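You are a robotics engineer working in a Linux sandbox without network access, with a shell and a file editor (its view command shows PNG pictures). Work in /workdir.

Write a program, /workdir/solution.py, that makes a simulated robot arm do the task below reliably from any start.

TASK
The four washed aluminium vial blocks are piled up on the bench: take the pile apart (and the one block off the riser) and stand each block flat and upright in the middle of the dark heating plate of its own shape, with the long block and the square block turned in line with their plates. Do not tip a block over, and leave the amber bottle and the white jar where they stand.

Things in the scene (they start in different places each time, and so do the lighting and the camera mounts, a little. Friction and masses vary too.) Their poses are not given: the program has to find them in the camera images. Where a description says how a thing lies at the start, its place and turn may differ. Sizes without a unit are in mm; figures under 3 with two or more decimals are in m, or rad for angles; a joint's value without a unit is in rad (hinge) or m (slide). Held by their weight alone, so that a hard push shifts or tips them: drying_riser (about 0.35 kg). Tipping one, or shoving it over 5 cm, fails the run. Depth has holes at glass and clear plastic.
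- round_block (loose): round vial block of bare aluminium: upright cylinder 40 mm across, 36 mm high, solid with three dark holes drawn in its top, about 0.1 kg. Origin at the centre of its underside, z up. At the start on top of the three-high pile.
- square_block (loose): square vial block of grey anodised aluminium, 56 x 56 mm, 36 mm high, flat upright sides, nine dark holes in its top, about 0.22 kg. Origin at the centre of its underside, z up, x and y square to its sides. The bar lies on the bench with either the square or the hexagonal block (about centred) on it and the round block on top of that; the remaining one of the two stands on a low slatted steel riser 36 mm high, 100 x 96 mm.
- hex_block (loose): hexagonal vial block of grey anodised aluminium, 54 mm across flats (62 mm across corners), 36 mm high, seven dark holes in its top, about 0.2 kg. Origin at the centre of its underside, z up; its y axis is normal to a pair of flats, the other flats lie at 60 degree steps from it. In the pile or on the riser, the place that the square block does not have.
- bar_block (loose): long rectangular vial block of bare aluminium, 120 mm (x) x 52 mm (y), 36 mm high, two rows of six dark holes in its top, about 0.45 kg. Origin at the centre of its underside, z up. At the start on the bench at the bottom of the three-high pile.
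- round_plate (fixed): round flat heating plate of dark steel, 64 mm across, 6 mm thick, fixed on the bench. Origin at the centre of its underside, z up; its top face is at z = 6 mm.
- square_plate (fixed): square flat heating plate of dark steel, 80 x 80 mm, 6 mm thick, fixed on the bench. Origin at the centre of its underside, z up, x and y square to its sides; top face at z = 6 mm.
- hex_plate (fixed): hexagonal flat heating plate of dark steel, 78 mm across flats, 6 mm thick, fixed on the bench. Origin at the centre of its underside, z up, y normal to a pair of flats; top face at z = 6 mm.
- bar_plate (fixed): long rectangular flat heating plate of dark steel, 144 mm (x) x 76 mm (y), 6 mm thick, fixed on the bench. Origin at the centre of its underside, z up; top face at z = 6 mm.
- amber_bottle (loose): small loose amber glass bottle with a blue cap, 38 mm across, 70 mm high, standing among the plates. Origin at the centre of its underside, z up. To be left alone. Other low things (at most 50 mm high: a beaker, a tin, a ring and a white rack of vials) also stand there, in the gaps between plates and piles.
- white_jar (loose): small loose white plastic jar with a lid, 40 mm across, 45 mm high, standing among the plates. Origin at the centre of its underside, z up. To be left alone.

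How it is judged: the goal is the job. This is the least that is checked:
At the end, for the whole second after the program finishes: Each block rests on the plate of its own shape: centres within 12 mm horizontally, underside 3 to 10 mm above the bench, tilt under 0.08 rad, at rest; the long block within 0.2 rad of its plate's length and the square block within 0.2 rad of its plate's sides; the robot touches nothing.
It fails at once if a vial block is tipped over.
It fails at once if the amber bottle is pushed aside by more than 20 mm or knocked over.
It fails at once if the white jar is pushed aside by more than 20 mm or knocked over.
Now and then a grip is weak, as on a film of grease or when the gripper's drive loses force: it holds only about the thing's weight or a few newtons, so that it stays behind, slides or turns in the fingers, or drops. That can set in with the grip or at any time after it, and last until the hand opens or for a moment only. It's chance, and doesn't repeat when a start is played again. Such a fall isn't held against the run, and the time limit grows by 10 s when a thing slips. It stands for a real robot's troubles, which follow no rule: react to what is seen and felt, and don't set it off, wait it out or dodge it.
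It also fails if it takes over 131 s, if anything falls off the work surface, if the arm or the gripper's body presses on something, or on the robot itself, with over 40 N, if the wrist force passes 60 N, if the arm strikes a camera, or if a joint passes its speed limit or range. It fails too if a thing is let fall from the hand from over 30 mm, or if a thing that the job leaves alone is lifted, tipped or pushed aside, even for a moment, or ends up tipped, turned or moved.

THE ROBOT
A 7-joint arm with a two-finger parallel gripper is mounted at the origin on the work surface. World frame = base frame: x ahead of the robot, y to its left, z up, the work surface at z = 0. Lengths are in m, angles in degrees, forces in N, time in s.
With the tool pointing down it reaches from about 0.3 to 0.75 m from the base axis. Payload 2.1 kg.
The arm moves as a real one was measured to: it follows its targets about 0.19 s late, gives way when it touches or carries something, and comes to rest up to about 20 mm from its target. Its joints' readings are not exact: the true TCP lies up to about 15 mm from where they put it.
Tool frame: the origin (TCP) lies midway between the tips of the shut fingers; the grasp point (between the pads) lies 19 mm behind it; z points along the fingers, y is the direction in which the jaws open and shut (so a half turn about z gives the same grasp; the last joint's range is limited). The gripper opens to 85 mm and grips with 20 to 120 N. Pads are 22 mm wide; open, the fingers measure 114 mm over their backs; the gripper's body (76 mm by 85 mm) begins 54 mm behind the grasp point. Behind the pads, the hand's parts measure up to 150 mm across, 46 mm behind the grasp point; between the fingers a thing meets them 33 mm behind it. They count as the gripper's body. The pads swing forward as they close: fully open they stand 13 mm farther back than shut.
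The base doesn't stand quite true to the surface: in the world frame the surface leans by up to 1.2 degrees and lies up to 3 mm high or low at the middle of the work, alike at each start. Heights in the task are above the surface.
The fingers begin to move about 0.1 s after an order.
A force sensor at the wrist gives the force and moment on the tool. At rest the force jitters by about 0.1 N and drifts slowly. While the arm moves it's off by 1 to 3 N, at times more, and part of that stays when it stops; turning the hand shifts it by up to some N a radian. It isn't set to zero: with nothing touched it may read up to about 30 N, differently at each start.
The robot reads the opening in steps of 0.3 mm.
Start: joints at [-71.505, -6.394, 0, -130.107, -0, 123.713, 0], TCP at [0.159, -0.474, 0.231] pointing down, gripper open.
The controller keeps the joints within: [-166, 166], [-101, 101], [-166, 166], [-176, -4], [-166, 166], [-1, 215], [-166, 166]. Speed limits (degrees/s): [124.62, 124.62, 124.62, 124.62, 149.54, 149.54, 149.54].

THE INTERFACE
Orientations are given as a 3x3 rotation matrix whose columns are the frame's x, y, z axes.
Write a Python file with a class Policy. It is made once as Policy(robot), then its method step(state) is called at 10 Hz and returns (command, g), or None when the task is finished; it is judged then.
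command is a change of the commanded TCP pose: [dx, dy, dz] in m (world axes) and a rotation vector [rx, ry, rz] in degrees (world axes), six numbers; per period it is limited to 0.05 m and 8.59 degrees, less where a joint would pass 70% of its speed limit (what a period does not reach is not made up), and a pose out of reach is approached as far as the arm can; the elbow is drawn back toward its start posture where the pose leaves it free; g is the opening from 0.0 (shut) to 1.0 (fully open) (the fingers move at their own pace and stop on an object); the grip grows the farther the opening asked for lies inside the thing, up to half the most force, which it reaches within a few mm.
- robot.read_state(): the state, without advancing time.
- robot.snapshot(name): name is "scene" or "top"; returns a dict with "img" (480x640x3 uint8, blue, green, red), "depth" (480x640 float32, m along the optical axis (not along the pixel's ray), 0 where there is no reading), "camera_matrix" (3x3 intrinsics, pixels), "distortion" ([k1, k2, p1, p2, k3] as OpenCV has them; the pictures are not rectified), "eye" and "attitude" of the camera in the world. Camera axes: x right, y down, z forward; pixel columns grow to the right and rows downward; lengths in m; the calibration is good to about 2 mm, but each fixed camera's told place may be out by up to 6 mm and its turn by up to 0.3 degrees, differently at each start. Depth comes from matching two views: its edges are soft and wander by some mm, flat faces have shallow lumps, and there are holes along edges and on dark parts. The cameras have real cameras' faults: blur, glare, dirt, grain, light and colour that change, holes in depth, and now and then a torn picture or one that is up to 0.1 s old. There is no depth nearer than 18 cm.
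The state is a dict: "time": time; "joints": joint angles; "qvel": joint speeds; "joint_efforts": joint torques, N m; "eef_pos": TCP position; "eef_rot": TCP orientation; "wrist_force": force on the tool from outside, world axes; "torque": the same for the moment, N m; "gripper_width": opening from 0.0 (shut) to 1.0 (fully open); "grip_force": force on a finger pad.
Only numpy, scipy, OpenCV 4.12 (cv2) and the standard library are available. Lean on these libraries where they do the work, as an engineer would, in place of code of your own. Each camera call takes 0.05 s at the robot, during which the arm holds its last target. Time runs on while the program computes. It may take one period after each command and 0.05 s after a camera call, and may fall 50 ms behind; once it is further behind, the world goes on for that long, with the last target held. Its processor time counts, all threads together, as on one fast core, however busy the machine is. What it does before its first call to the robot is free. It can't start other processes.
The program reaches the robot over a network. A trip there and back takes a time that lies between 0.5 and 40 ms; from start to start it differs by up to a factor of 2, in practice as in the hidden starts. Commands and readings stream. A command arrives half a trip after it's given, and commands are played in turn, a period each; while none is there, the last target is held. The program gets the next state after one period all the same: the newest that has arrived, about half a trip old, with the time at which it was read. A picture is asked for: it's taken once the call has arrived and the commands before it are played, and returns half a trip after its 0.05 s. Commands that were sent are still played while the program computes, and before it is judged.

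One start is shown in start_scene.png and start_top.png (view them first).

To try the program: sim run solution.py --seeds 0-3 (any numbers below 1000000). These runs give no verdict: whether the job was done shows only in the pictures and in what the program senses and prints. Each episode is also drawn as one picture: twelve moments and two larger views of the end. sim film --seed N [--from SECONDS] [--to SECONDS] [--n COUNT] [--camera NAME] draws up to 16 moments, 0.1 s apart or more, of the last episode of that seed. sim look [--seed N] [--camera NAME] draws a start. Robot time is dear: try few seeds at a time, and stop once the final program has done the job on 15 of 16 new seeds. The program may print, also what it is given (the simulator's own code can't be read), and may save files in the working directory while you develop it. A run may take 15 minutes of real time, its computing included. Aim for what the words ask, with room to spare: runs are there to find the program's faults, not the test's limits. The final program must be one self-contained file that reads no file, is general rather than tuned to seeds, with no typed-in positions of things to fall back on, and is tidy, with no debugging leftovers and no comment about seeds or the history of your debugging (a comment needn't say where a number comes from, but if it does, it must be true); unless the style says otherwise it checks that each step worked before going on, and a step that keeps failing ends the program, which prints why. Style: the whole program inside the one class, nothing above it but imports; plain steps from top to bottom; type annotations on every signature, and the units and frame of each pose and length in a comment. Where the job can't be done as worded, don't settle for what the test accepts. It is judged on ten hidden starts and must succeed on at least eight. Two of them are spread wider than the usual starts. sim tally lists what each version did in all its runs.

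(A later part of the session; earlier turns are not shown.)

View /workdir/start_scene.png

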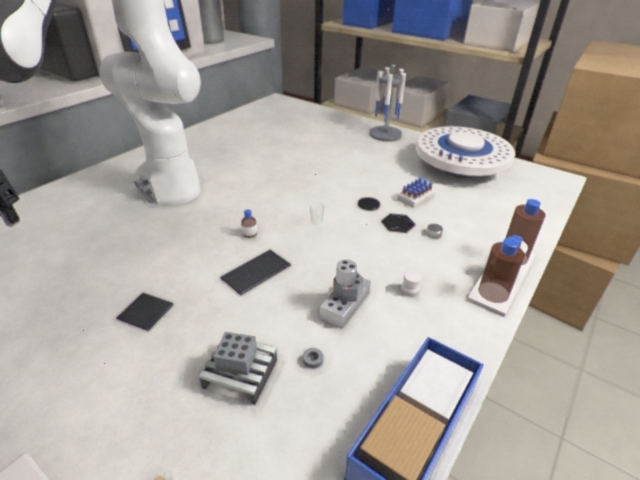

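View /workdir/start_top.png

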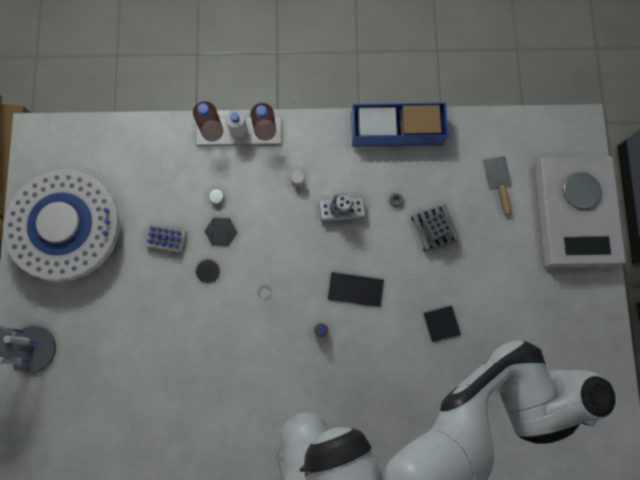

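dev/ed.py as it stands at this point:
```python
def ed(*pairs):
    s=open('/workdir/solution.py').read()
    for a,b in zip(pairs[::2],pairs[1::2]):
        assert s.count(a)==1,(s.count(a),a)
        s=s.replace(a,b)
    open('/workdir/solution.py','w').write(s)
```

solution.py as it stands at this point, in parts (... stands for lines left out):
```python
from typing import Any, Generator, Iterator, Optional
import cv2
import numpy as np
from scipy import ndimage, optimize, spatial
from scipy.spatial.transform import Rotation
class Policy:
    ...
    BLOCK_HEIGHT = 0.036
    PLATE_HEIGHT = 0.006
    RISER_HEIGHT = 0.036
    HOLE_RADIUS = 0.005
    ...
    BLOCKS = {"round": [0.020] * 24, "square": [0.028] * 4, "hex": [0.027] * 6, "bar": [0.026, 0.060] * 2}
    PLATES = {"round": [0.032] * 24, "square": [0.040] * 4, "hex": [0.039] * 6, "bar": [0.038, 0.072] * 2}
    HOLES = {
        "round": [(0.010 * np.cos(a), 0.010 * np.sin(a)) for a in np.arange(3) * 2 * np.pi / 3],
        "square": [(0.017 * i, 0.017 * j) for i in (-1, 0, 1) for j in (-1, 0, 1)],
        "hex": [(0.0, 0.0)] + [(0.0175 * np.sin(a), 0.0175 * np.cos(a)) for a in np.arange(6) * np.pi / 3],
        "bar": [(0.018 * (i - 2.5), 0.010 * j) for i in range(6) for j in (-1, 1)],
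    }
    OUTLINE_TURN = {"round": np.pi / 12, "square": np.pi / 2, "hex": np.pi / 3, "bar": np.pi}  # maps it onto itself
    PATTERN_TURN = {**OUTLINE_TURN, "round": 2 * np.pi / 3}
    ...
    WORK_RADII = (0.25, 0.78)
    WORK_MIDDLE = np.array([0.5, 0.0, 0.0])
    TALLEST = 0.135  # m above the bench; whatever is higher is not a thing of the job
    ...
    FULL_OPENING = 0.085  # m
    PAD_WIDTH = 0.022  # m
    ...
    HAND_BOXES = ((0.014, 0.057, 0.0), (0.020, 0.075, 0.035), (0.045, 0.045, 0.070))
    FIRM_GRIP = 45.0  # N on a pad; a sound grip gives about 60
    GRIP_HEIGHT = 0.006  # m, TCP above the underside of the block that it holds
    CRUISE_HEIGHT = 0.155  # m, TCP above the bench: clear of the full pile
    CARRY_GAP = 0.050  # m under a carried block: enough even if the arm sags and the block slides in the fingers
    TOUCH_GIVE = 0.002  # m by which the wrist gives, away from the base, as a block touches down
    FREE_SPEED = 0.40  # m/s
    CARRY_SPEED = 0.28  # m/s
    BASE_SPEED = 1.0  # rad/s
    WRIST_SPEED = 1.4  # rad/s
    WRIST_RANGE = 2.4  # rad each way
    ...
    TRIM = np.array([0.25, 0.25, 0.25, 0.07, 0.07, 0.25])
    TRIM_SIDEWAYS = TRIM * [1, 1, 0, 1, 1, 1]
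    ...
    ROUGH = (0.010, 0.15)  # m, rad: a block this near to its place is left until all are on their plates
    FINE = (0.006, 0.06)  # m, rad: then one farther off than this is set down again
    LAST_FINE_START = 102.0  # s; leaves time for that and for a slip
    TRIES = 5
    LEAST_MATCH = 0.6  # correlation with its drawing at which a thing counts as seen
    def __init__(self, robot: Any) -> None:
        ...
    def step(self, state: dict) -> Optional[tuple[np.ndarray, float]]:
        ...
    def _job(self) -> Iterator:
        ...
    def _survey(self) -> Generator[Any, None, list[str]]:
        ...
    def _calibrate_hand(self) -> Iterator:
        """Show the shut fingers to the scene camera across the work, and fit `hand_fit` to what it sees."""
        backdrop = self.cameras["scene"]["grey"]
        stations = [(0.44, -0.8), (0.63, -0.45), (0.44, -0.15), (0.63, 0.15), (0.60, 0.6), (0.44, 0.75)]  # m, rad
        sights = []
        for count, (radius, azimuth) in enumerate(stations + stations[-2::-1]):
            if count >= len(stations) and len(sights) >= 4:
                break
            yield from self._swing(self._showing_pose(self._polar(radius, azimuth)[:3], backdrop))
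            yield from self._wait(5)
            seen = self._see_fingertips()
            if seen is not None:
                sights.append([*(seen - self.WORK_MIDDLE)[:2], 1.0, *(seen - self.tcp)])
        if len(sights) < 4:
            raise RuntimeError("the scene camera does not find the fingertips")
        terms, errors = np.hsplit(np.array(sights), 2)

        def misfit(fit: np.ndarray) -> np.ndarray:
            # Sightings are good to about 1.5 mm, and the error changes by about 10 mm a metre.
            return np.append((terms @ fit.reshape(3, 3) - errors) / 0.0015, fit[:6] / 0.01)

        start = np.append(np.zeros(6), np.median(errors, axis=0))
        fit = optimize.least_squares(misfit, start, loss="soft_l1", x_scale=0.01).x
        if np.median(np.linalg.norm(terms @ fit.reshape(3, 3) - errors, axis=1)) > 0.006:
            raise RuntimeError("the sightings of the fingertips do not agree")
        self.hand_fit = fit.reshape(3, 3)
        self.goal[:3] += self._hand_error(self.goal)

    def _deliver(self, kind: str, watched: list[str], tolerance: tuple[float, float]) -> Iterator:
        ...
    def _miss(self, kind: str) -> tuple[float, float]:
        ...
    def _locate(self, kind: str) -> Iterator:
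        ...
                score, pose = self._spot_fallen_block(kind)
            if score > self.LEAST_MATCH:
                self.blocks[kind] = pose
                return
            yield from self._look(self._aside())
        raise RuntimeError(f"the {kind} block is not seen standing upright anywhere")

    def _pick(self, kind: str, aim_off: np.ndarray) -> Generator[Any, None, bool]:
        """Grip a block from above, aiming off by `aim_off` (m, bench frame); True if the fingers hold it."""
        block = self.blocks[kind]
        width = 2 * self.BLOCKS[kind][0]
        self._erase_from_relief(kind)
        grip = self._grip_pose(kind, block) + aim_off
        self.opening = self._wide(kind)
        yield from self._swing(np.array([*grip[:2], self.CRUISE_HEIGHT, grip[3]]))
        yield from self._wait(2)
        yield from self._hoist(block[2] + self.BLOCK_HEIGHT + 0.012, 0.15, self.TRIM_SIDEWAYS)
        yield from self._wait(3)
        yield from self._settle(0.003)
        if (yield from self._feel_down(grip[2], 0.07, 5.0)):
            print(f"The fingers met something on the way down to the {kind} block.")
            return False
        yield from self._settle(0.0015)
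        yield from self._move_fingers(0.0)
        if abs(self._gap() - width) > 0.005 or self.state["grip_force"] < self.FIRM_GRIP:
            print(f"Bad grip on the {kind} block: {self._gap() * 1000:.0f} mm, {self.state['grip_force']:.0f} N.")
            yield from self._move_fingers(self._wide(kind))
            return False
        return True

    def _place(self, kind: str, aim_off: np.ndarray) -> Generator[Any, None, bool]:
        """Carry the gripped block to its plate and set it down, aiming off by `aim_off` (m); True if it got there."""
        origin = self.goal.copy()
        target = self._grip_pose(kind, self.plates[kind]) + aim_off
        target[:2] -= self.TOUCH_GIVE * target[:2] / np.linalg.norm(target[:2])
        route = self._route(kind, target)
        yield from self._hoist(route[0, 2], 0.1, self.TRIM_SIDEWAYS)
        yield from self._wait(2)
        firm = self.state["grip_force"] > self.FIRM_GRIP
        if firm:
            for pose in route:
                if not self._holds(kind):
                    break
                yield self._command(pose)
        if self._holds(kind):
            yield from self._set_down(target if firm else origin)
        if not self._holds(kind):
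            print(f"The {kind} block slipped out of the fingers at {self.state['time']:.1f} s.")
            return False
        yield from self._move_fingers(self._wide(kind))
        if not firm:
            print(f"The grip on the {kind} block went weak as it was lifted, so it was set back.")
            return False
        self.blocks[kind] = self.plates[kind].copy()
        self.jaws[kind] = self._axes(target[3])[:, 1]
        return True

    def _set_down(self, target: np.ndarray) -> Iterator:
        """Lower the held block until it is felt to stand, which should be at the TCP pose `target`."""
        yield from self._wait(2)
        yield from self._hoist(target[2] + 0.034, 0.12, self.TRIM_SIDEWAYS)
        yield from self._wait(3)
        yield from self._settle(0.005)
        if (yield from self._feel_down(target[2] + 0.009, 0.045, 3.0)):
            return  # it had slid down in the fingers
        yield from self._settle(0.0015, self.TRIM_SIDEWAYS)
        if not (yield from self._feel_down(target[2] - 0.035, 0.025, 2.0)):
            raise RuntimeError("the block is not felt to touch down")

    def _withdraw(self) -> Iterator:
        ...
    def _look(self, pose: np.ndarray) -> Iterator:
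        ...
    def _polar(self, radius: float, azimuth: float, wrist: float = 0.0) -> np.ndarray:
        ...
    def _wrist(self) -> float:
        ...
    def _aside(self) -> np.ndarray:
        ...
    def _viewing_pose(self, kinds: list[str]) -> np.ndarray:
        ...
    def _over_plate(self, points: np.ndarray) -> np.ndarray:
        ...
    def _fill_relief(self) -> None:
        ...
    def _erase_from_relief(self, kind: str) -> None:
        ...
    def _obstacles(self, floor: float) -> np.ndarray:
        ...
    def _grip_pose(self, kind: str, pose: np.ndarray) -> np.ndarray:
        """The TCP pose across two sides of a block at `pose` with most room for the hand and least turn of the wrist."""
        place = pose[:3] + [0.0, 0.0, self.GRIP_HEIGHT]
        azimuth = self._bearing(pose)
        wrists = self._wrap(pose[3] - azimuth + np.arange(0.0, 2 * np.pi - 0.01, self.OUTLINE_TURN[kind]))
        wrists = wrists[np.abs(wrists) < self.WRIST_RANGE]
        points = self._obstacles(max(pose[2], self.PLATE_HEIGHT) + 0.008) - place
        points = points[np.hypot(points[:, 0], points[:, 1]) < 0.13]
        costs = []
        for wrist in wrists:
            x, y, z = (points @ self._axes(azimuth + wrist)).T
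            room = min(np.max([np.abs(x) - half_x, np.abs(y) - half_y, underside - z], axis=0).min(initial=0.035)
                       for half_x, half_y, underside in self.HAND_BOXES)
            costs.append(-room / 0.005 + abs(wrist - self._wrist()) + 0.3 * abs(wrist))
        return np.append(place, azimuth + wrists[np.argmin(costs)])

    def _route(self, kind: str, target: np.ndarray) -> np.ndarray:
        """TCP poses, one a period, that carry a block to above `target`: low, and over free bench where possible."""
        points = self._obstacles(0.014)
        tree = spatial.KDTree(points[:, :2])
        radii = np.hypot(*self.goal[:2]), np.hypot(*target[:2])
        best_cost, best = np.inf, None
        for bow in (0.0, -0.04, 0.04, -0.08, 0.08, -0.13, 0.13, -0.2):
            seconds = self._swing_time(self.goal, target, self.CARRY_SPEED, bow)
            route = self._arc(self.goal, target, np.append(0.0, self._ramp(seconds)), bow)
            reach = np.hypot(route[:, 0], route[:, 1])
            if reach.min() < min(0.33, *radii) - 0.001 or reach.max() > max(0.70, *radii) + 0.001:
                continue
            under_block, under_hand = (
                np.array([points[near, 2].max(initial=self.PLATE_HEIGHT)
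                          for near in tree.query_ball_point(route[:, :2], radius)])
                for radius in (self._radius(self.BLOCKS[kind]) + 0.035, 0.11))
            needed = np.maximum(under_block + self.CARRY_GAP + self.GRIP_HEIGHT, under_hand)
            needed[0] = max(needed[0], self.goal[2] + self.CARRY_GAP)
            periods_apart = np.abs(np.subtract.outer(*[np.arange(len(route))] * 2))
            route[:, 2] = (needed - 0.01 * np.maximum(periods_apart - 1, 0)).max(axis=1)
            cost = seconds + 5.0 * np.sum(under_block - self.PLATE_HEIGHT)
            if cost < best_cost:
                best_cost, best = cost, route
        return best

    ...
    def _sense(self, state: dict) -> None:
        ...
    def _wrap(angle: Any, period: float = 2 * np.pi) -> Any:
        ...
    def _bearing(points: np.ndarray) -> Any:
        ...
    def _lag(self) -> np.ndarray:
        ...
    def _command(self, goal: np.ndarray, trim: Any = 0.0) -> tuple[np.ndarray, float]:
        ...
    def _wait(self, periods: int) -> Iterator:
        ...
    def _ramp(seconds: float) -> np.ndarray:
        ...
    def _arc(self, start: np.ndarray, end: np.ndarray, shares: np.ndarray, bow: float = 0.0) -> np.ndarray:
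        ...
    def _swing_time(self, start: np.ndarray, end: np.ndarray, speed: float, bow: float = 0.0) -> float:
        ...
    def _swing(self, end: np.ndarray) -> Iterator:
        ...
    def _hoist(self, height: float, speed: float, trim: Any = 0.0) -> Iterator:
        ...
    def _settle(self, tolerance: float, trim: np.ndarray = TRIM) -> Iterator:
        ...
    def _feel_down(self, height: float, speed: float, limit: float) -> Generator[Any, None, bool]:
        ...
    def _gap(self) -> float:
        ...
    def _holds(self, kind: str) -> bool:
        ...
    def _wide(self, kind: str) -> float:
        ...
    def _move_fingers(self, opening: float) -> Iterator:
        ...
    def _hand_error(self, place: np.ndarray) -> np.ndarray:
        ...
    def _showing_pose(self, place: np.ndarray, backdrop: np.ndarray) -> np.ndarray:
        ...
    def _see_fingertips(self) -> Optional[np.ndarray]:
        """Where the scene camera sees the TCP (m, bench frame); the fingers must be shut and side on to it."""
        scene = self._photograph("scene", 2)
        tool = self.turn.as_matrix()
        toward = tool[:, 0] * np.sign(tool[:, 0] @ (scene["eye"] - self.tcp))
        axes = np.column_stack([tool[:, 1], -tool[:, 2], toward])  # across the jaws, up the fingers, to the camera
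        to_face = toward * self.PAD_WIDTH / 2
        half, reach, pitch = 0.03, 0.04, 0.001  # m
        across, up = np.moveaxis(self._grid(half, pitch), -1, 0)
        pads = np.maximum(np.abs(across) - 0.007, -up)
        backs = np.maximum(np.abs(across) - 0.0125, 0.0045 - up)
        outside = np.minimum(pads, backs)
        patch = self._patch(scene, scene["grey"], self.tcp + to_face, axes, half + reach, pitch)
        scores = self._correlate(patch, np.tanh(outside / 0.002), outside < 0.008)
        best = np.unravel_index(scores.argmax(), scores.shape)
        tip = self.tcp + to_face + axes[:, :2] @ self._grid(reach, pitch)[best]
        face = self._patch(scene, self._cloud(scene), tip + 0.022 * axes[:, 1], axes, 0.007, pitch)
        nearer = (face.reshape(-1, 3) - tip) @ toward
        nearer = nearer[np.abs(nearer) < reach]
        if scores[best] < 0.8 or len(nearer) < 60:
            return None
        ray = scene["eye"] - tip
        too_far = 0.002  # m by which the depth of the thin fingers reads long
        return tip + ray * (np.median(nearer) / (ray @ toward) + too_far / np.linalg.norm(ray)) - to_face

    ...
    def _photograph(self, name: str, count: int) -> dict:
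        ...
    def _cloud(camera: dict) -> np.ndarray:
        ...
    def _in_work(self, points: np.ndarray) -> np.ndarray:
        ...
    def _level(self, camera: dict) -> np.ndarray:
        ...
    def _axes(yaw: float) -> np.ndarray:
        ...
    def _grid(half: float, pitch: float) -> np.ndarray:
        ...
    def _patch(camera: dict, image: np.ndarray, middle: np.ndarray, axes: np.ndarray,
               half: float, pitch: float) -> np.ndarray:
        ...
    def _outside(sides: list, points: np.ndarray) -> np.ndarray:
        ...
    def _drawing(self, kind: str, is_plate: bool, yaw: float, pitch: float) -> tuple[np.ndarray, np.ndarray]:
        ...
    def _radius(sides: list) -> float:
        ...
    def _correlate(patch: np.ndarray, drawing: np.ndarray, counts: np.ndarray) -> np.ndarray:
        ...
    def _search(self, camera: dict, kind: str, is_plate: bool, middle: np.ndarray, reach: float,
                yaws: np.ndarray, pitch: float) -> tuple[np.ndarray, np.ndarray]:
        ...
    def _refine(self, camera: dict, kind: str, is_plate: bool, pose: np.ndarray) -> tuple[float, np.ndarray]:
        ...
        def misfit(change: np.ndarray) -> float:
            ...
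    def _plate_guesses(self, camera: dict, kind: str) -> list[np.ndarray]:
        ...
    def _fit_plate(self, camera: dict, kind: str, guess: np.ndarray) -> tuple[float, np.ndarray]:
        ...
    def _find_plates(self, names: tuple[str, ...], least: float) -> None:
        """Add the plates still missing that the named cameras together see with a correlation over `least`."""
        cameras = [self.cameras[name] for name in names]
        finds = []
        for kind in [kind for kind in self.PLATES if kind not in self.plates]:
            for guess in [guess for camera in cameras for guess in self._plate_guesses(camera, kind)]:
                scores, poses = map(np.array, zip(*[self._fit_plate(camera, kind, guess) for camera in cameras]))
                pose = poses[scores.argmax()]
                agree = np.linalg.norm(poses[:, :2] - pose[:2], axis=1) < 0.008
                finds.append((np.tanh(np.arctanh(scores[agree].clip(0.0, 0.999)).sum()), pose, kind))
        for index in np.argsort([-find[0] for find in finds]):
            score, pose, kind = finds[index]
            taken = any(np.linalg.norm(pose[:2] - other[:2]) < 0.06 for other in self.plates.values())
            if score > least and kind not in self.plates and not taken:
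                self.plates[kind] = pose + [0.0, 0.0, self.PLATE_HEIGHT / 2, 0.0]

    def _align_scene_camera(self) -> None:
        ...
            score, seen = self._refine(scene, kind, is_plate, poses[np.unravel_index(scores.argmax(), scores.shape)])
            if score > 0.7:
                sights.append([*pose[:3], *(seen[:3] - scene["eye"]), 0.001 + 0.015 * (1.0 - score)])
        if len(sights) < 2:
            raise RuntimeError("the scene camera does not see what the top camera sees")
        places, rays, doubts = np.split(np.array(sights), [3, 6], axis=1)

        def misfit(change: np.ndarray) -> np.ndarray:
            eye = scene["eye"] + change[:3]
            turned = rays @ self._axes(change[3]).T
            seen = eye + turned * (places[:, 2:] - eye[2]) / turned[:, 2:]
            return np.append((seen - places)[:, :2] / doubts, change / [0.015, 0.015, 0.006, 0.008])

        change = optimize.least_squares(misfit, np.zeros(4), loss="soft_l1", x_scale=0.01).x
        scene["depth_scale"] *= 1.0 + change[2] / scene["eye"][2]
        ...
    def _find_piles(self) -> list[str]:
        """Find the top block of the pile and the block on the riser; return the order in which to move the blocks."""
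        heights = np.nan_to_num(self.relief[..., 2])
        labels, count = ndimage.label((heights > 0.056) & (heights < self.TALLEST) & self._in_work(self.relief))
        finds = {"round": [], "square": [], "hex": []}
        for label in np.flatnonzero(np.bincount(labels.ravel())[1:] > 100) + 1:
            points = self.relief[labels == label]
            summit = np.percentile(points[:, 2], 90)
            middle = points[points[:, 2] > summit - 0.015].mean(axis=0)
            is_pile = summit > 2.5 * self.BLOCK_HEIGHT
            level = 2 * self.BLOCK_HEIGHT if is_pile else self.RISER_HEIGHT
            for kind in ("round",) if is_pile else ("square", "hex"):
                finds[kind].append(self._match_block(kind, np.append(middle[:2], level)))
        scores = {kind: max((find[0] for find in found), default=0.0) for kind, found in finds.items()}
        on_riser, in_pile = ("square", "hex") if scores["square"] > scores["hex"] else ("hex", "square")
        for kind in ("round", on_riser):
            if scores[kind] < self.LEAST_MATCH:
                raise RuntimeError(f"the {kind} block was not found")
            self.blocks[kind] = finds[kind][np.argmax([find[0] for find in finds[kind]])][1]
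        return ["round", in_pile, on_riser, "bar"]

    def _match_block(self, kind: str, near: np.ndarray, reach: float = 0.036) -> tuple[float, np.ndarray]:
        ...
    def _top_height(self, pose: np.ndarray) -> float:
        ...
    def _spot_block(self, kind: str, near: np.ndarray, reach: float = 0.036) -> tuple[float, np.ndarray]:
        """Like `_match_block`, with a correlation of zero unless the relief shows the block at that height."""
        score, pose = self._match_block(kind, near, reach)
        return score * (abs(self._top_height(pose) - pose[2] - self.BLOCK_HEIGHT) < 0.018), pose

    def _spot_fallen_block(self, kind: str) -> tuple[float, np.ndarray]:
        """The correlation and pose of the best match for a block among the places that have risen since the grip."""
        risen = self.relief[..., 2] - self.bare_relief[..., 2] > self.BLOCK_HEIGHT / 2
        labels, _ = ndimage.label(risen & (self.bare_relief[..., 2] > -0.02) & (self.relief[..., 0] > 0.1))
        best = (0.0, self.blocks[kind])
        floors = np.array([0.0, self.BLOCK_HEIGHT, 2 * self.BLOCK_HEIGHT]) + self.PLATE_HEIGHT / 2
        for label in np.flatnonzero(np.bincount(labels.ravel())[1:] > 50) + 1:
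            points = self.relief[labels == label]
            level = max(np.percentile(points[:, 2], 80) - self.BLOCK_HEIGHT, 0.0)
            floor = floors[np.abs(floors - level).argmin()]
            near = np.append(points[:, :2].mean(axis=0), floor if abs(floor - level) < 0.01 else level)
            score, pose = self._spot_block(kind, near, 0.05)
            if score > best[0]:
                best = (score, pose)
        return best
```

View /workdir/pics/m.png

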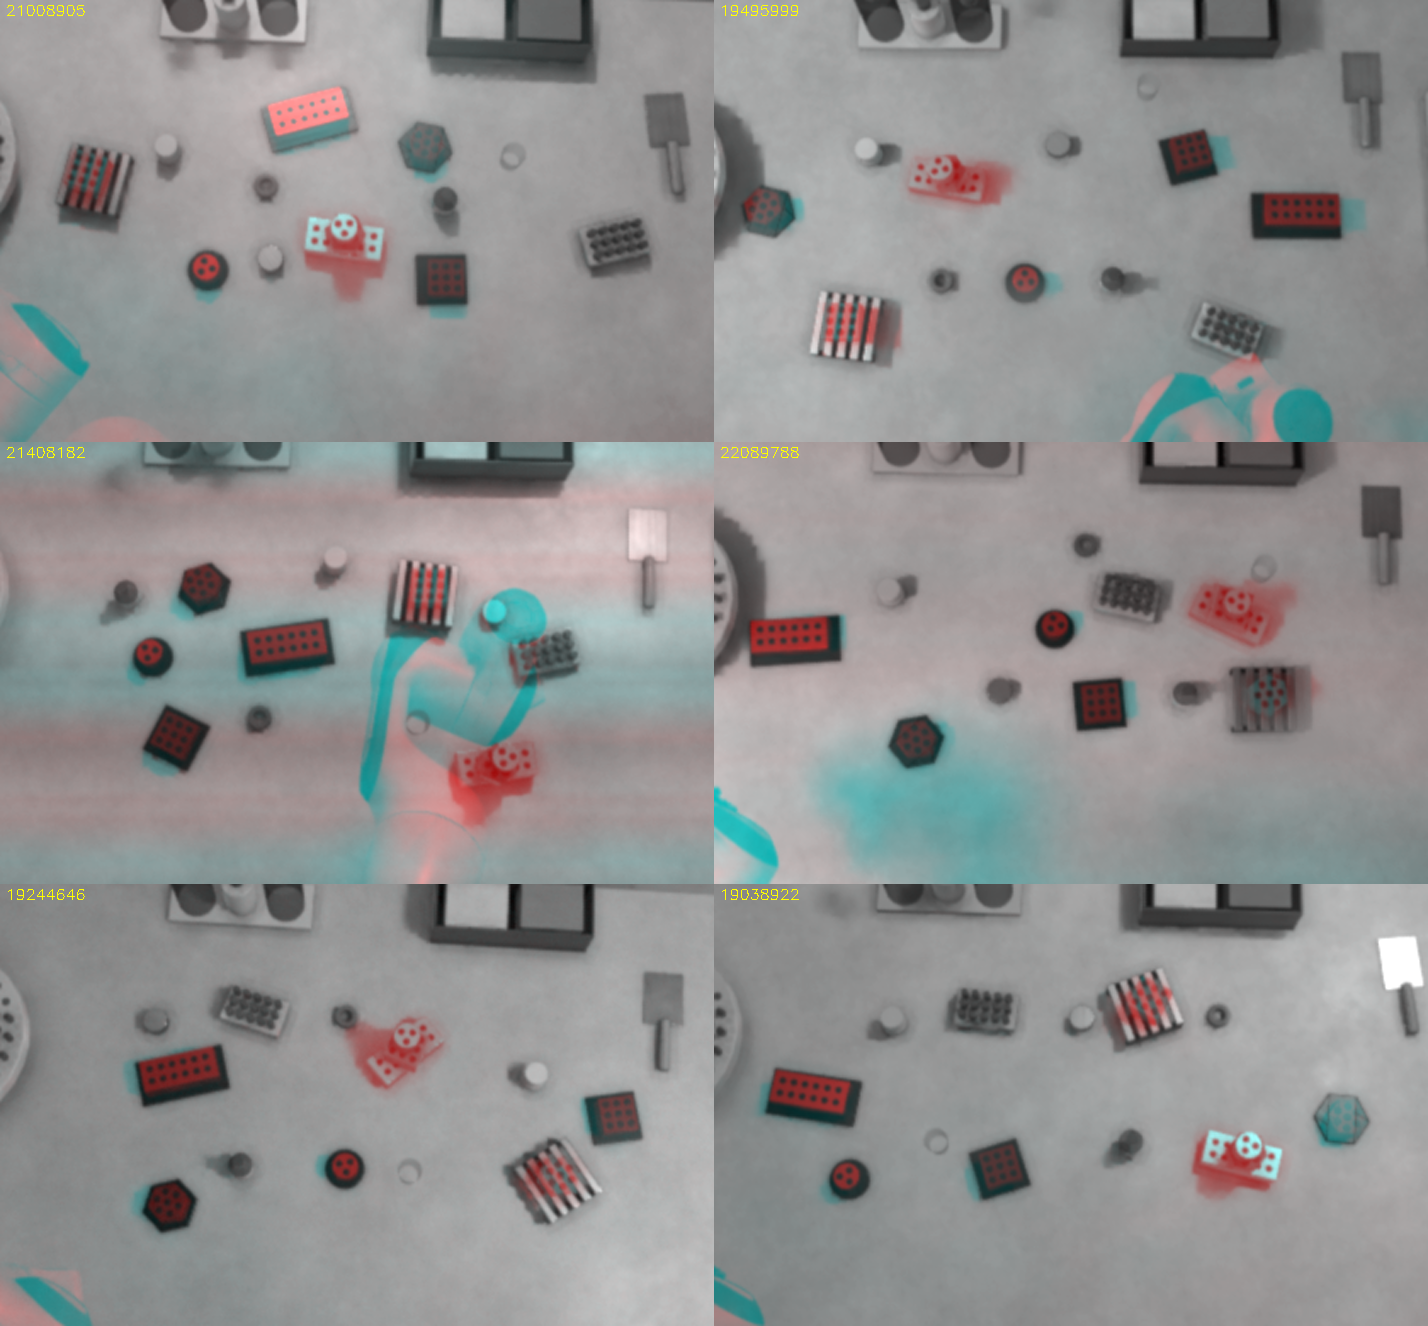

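```bash
cd /workdir/dev; python3 - <<'E'
from ed import ed
s=open('../solution.py').read()
ed(s[s.index("    def _pick("):s.index("    def _set_down(")],
'''    def _pick(self, kind: str, aim_off: np.ndarray) -> Generator[Any, None, bool]:
        """Grip a block from above, aiming off by `aim_off` (m, bench frame), and lift it; True if it is held firmly."""
        block = self.blocks[kind]
        self._erase_from_relief(kind)
        grip = self._grip_pose(kind, block) + aim_off
        self.opening = self._wide(kind)
        yield from self._swing(np.array([*grip[:2], self.CRUISE_HEIGHT, grip[3]]))
        yield from self._wait(2)
        yield from self._hoist(block[2] + self.BLOCK_HEIGHT + 0.012, 0.15, self.TRIM_SIDEWAYS)
        yield from self._wait(3)
        yield from self._settle(0.003)
        for _ in range(2):
            if (yield from self._feel_down(grip[2], 0.07, 5.0)):
                print(f"The fingers met something on the way down to the {kind} block.")
                return False
            yield from self._settle(0.0015)
            yield from self._move_fingers(0.0)
            if abs(self._gap() - 2 * self.BLOCKS[kind][0]) > 0.005:
                print(f"The fingers stopped {self._gap() * 1000:.0f} mm apart, which is not the {kind} block's width.")
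                yield from self._move_fingers(self._wide(kind))
                return False
            if self.state["grip_force"] > self.FIRM_GRIP:
                yield from self._hoist(grip[2] + self.CARRY_GAP, 0.1, self.TRIM_SIDEWAYS)
                if self.state["grip_force"] > self.FIRM_GRIP and self._holds(kind):
                    return True
                if self._holds(kind):
                    yield from self._set_down(grip)
            if not self._holds(kind):
                print(f"The {kind} block slipped out of the fingers as it was lifted.")
                return False
            print(f"The grip on the {kind} block is weak, so it is let go where it stood.")
            yield from self._move_fingers(self._wide(kind))
        return False

    def _place(self, kind: str, aim_off: np.ndarray) -> Generator[Any, None, bool]:
        """Carry the lifted block to its plate and set it down, aiming off by `aim_off` (m); True if it got there."""
        target = self._grip_pose(kind, self.plates[kind]) + aim_off
        target[:2] -= self.TOUCH_GIVE * target[:2] / np.linalg.norm(target[:2])
        route = self._route(kind, target)
        yield from self._hoist(route[0, 2], 0.1, self.TRIM_SIDEWAYS)
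        for pose in route:
            if not self._holds(kind):
                break
            yield self._command(pose)
        if self._holds(kind):
            yield from self._set_down(target)
        if not self._holds(kind):
            print(f"The {kind} block slipped out of the fingers on its way to the plate.")
            return False
        yield from self._move_fingers(self._wide(kind))
        self.blocks[kind] = self.plates[kind].copy()
        self.jaws[kind] = self._axes(target[3])[:, 1]
        return True

''',
"max(needed[0], self.goal[2] + self.CARRY_GAP)","max(needed[0], self.goal[2])",
"labels, count = ndimage","labels, _ = ndimage",
"The TCP pose across two sides of a block at `pose` with most room for the hand and least turn of the wrist.","The TCP pose that grips a block at `pose` with most room for the hand and least turn of the wrist.",
'''            if score > best[0]:
''','''            is_another = any(np.linalg.norm((pose - other)[:3]) < 0.025
                             for name, other in self.blocks.items() if name != kind)
            if score > best[0] and not is_another:
''',
'''        stations = [(0.44, -0.8), (0.63, -0.45), (0.44, -0.15), (0.63, 0.15), (0.60, 0.6), (0.44, 0.75)]  # m, rad
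''','''        # Radius (m) and azimuth (rad) from the base; they are visited back again if too few sightings were had.
        stations = [(0.44, -0.8), (0.63, -0.45), (0.44, -0.15), (0.63, 0.15), (0.60, 0.6), (0.44, 0.75)]
''',
'''        across, up = np.moveaxis''','''        # The silhouette of the shut fingers (m from the TCP): the pads, and the wider backs that end short of them.
        across, up = np.moveaxis''',
'''        face = self._patch(scene, self._cloud''','''        # The picture gives the direction to the tip, and the depth of the fingers' near face how far away it is.
        face = self._patch(scene, self._cloud''',
'''            needed = np.maximum(''','''            # TCP heights (m) that clear what is below, joined by slopes of 10 mm a period.
            needed = np.maximum(''',
'''        def misfit(change: np.ndarray) -> np.ndarray:
            eye''','''        def misfit(change: np.ndarray) -> np.ndarray:
            # The change is a shift (m) and a yaw (rad), each weighed against how far out the camera may be.
            eye''',
'''                finds.append((np.tanh(''','''                # Correlations that agree on the place add up as Fisher's z.
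                finds.append((np.tanh(''')
E
cat > lose_tail.py <<'E'

Mid=Policy
class Policy(Mid):
    done=()
    def _place(s,kind,aim):
        if kind in s.done or kind not in('round','bar'): return (yield from super()._place(kind,aim))
        s.done+=(kind,)
        from scipy import spatial
        t=spatial.KDTree(np.vstack([s._obstacles(.016)[:,:2]]+[p[None,:2] for p in s.plates.values()]))
        c=[s._polar(r,a,s._wrist()) for r in(.36,.42) for a in np.arange(-.6,.6,.1)]
        g=c[np.argmax([t.query(p[:2])[0] for p in c])];g[2]=.006;g[3]+=.3
        route=s._route(kind,g);yield from s._hoist(route[0,2],.1)
        for p in route: yield s._command(p)
        yield from s._set_down(g);yield from s._move_fingers(s._wide(kind));print('left at',g.round(3),s.state['time'])
        return False
E
cd ..; awk 'length>120{print FNR": "length}' solution.py; cat solution.py dev/dbg_tail.py dev/lose_tail.py > dev/lose.py; sim run dev/lose.py --seeds 18 | cut -c1-200
```

```text
seed 18: ran (108.47 s, 1.08 s of it while the program computed)
  peaks (forces smoothed over 0.04 s; joint_speed as a share of its limit): {'wrist_N': 14.55, 'joint_speed': 0.48}
  printed:
    tag 20343544
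    cal 13.1 [-6.5  6.7 -3.5] [0.5, 1.3, 2.2, 1.4, 1.4, 0.7]
    left at [ 0.297 -0.203  0.006 -2.149] 24.1
      spot 27.6 round 0.00 [ 0.446 -0.092  0.072  1.96 ] dz -39
      spot 27.6 round 0.99 [ 0.299 -0.204  0.003  0.507] dz -11
    left at [ 0.358 -0.036  0.006 -1.538] 84.6583
      spot 88.7 bar 0.00 [ 0.417 -0.072 -0.     0.021] dz -35
      spot 88.7 bar 0.91 [ 0.36  -0.037  0.003  1.6  ] dz 0
    The round block stands on its plate, 1.5 mm and 0.000 rad off.
    The hex block stands on its plate, 1.4 mm and 0.000 rad off.
    The square block stands on its plate, 1.6 mm and 0.010 rad off.
    The bar block stands on its plate, 1.0 mm and 0.002 rad off.
    rooms [354, 39, 136, 104, 32, 62, 26, 8, 84, 50] touch [-5, 4, 1, 3, -6, 6]
    dips []
seed 18 drawn, picture: /workdir/pics/film_81_18.png
1 run
```

```bash
cd /workdir/dev; python3 - <<'E'
from ed import ed
ed("- self.BLOCK_HEIGHT) < 0.018), pose","- self.BLOCK_HEIGHT) < 0.022), pose",
"self.bare_relief[..., 2] > self.BLOCK_HEIGHT / 2","self.bare_relief[..., 2] > 0.015",
"np.percentile(points[:, 2], 80)","np.percentile(points[:, 2], 95)",
"abs(floor - level) < 0.01 else","abs(floor - level) < 0.013 else")
E
cd ..; sim run solution.py --seeds 200-207 | sed 's/peaks (.*):/peaks/'
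```

```text
seed 200: ran (88.73 s, 0.75 s of it while the program computed)
  peaks {'wrist_N': 9.81, 'joint_speed': 0.52}
  printed:
    The round block stands on its plate, 2.0 mm and 0.000 rad off.
    The hex block stands on its plate, 3.3 mm and 0.000 rad off.
    The square block stands on its plate, 0.7 mm and 0.004 rad off.
    The bar block stands on its plate, 2.5 mm and 0.003 rad off.
seed 201: ran (82.76 s, 0.76 s of it while the program computed)
  peaks {'wrist_N': 9.67, 'joint_speed': 0.54}
  printed:
    The round block stands on its plate, 1.4 mm and 0.000 rad off.
    The hex block stands on its plate, 1.4 mm and 0.000 rad off.
    The square block stands on its plate, 0.5 mm and 0.014 rad off.
    The bar block stands on its plate, 2.4 mm and 0.007 rad off.
seed 202: ran (107.89 s, 0.85 s of it while the program computed)
  peaks {'wrist_N': 12.87, 'joint_speed': 0.55}
  printed:
    The grip on the round block is weak, so it is let go where it stood.
    The bar block slipped out of the fingers as it was lifted.
    The round block stands on its plate, 4.6 mm and 0.000 rad off.
    The square block stands on its plate, 4.5 mm and 0.000 rad off.
    The hex block stands on its plate, 1.7 mm and 0.000 rad off.
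    The bar block stands on its plate, 3.0 mm and 0.001 rad off.
seed 203: ran (86.02 s, 0.72 s of it while the program computed)
  peaks {'wrist_N': 9.89, 'joint_speed': 0.53}
  printed:
    The grip on the hex block is weak, so it is let go where it stood.
    The round block stands on its plate, 0.9 mm and 0.000 rad off.
    The hex block stands on its plate, 0.2 mm and 0.000 rad off.
    The square block stands on its plate, 1.6 mm and 0.006 rad off.
    The bar block stands on its plate, 1.2 mm and 0.002 rad off.
seed 204: ran (84.42 s, 0.81 s of it while the program computed)
  peaks {'wrist_N': 10.34, 'joint_speed': 0.43}
  printed:
    The round block stands on its plate, 5.1 mm and 0.000 rad off.
    The hex block stands on its plate, 3.3 mm and 0.000 rad off.
    The square block stands on its plate, 2.2 mm and 0.004 rad off.
    The bar block stands on its plate, 2.7 mm and 0.001 rad off.
seed 205: ran (108.67 s, 0.72 s of it while the program computed)
  peaks {'wrist_N': 12.6, 'joint_speed': 0.54}
  printed:
    The grip on the round block is weak, so it is let go where it stood.
    The grip on the round block is weak, so it is let go where it stood.
    The round block stands on its plate, 1.0 mm and 0.000 rad off.
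    The square block stands on its plate, 1.6 mm and 0.001 rad off.
    The hex block stands on its plate, 1.9 mm and 0.000 rad off.
    The bar block stands on its plate, 1.2 mm and 0.003 rad off.
seed 206: ran (82.9 s, 0.78 s of it while the program computed)
  peaks {'wrist_N': 10.0, 'joint_speed': 0.49}
  printed:
    The round block stands on its plate, 0.9 mm and 0.000 rad off.
    The hex block stands on its plate, 1.0 mm and 0.000 rad off.
    The square block stands on its plate, 2.3 mm and 0.000 rad off.
    The bar block stands on its plate, 0.7 mm and 0.001 rad off.
seed 207: ran (87.49 s, 0.73 s of it while the program computed)
  peaks {'wrist_N': 11.1, 'joint_speed': 0.48}
  printed:
    The round block stands on its plate, 0.9 mm and 0.000 rad off.
    The square block stands on its plate, 4.1 mm and 0.007 rad off.
    The hex block stands on its plate, 1.6 mm and 0.000 rad off.
    The bar block stands on its plate, 1.9 mm and 0.004 rad off.
seed 200 drawn, picture: /workdir/pics/film_89_200.png
seed 201 drawn, picture: /workdir/pics/film_89_201.png
seed 202 drawn, picture: /workdir/pics/film_89_202.png
seed 203 drawn, picture: /workdir/pics/film_89_203.png
seed 204 drawn, picture: /workdir/pics/film_89_204.png
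seed 205 drawn, picture: /workdir/pics/film_89_205.png
seed 206 drawn, picture: /workdir/pics/film_89_206.png
seed 207 drawn, picture: /workdir/pics/film_89_207.png
8 run
```

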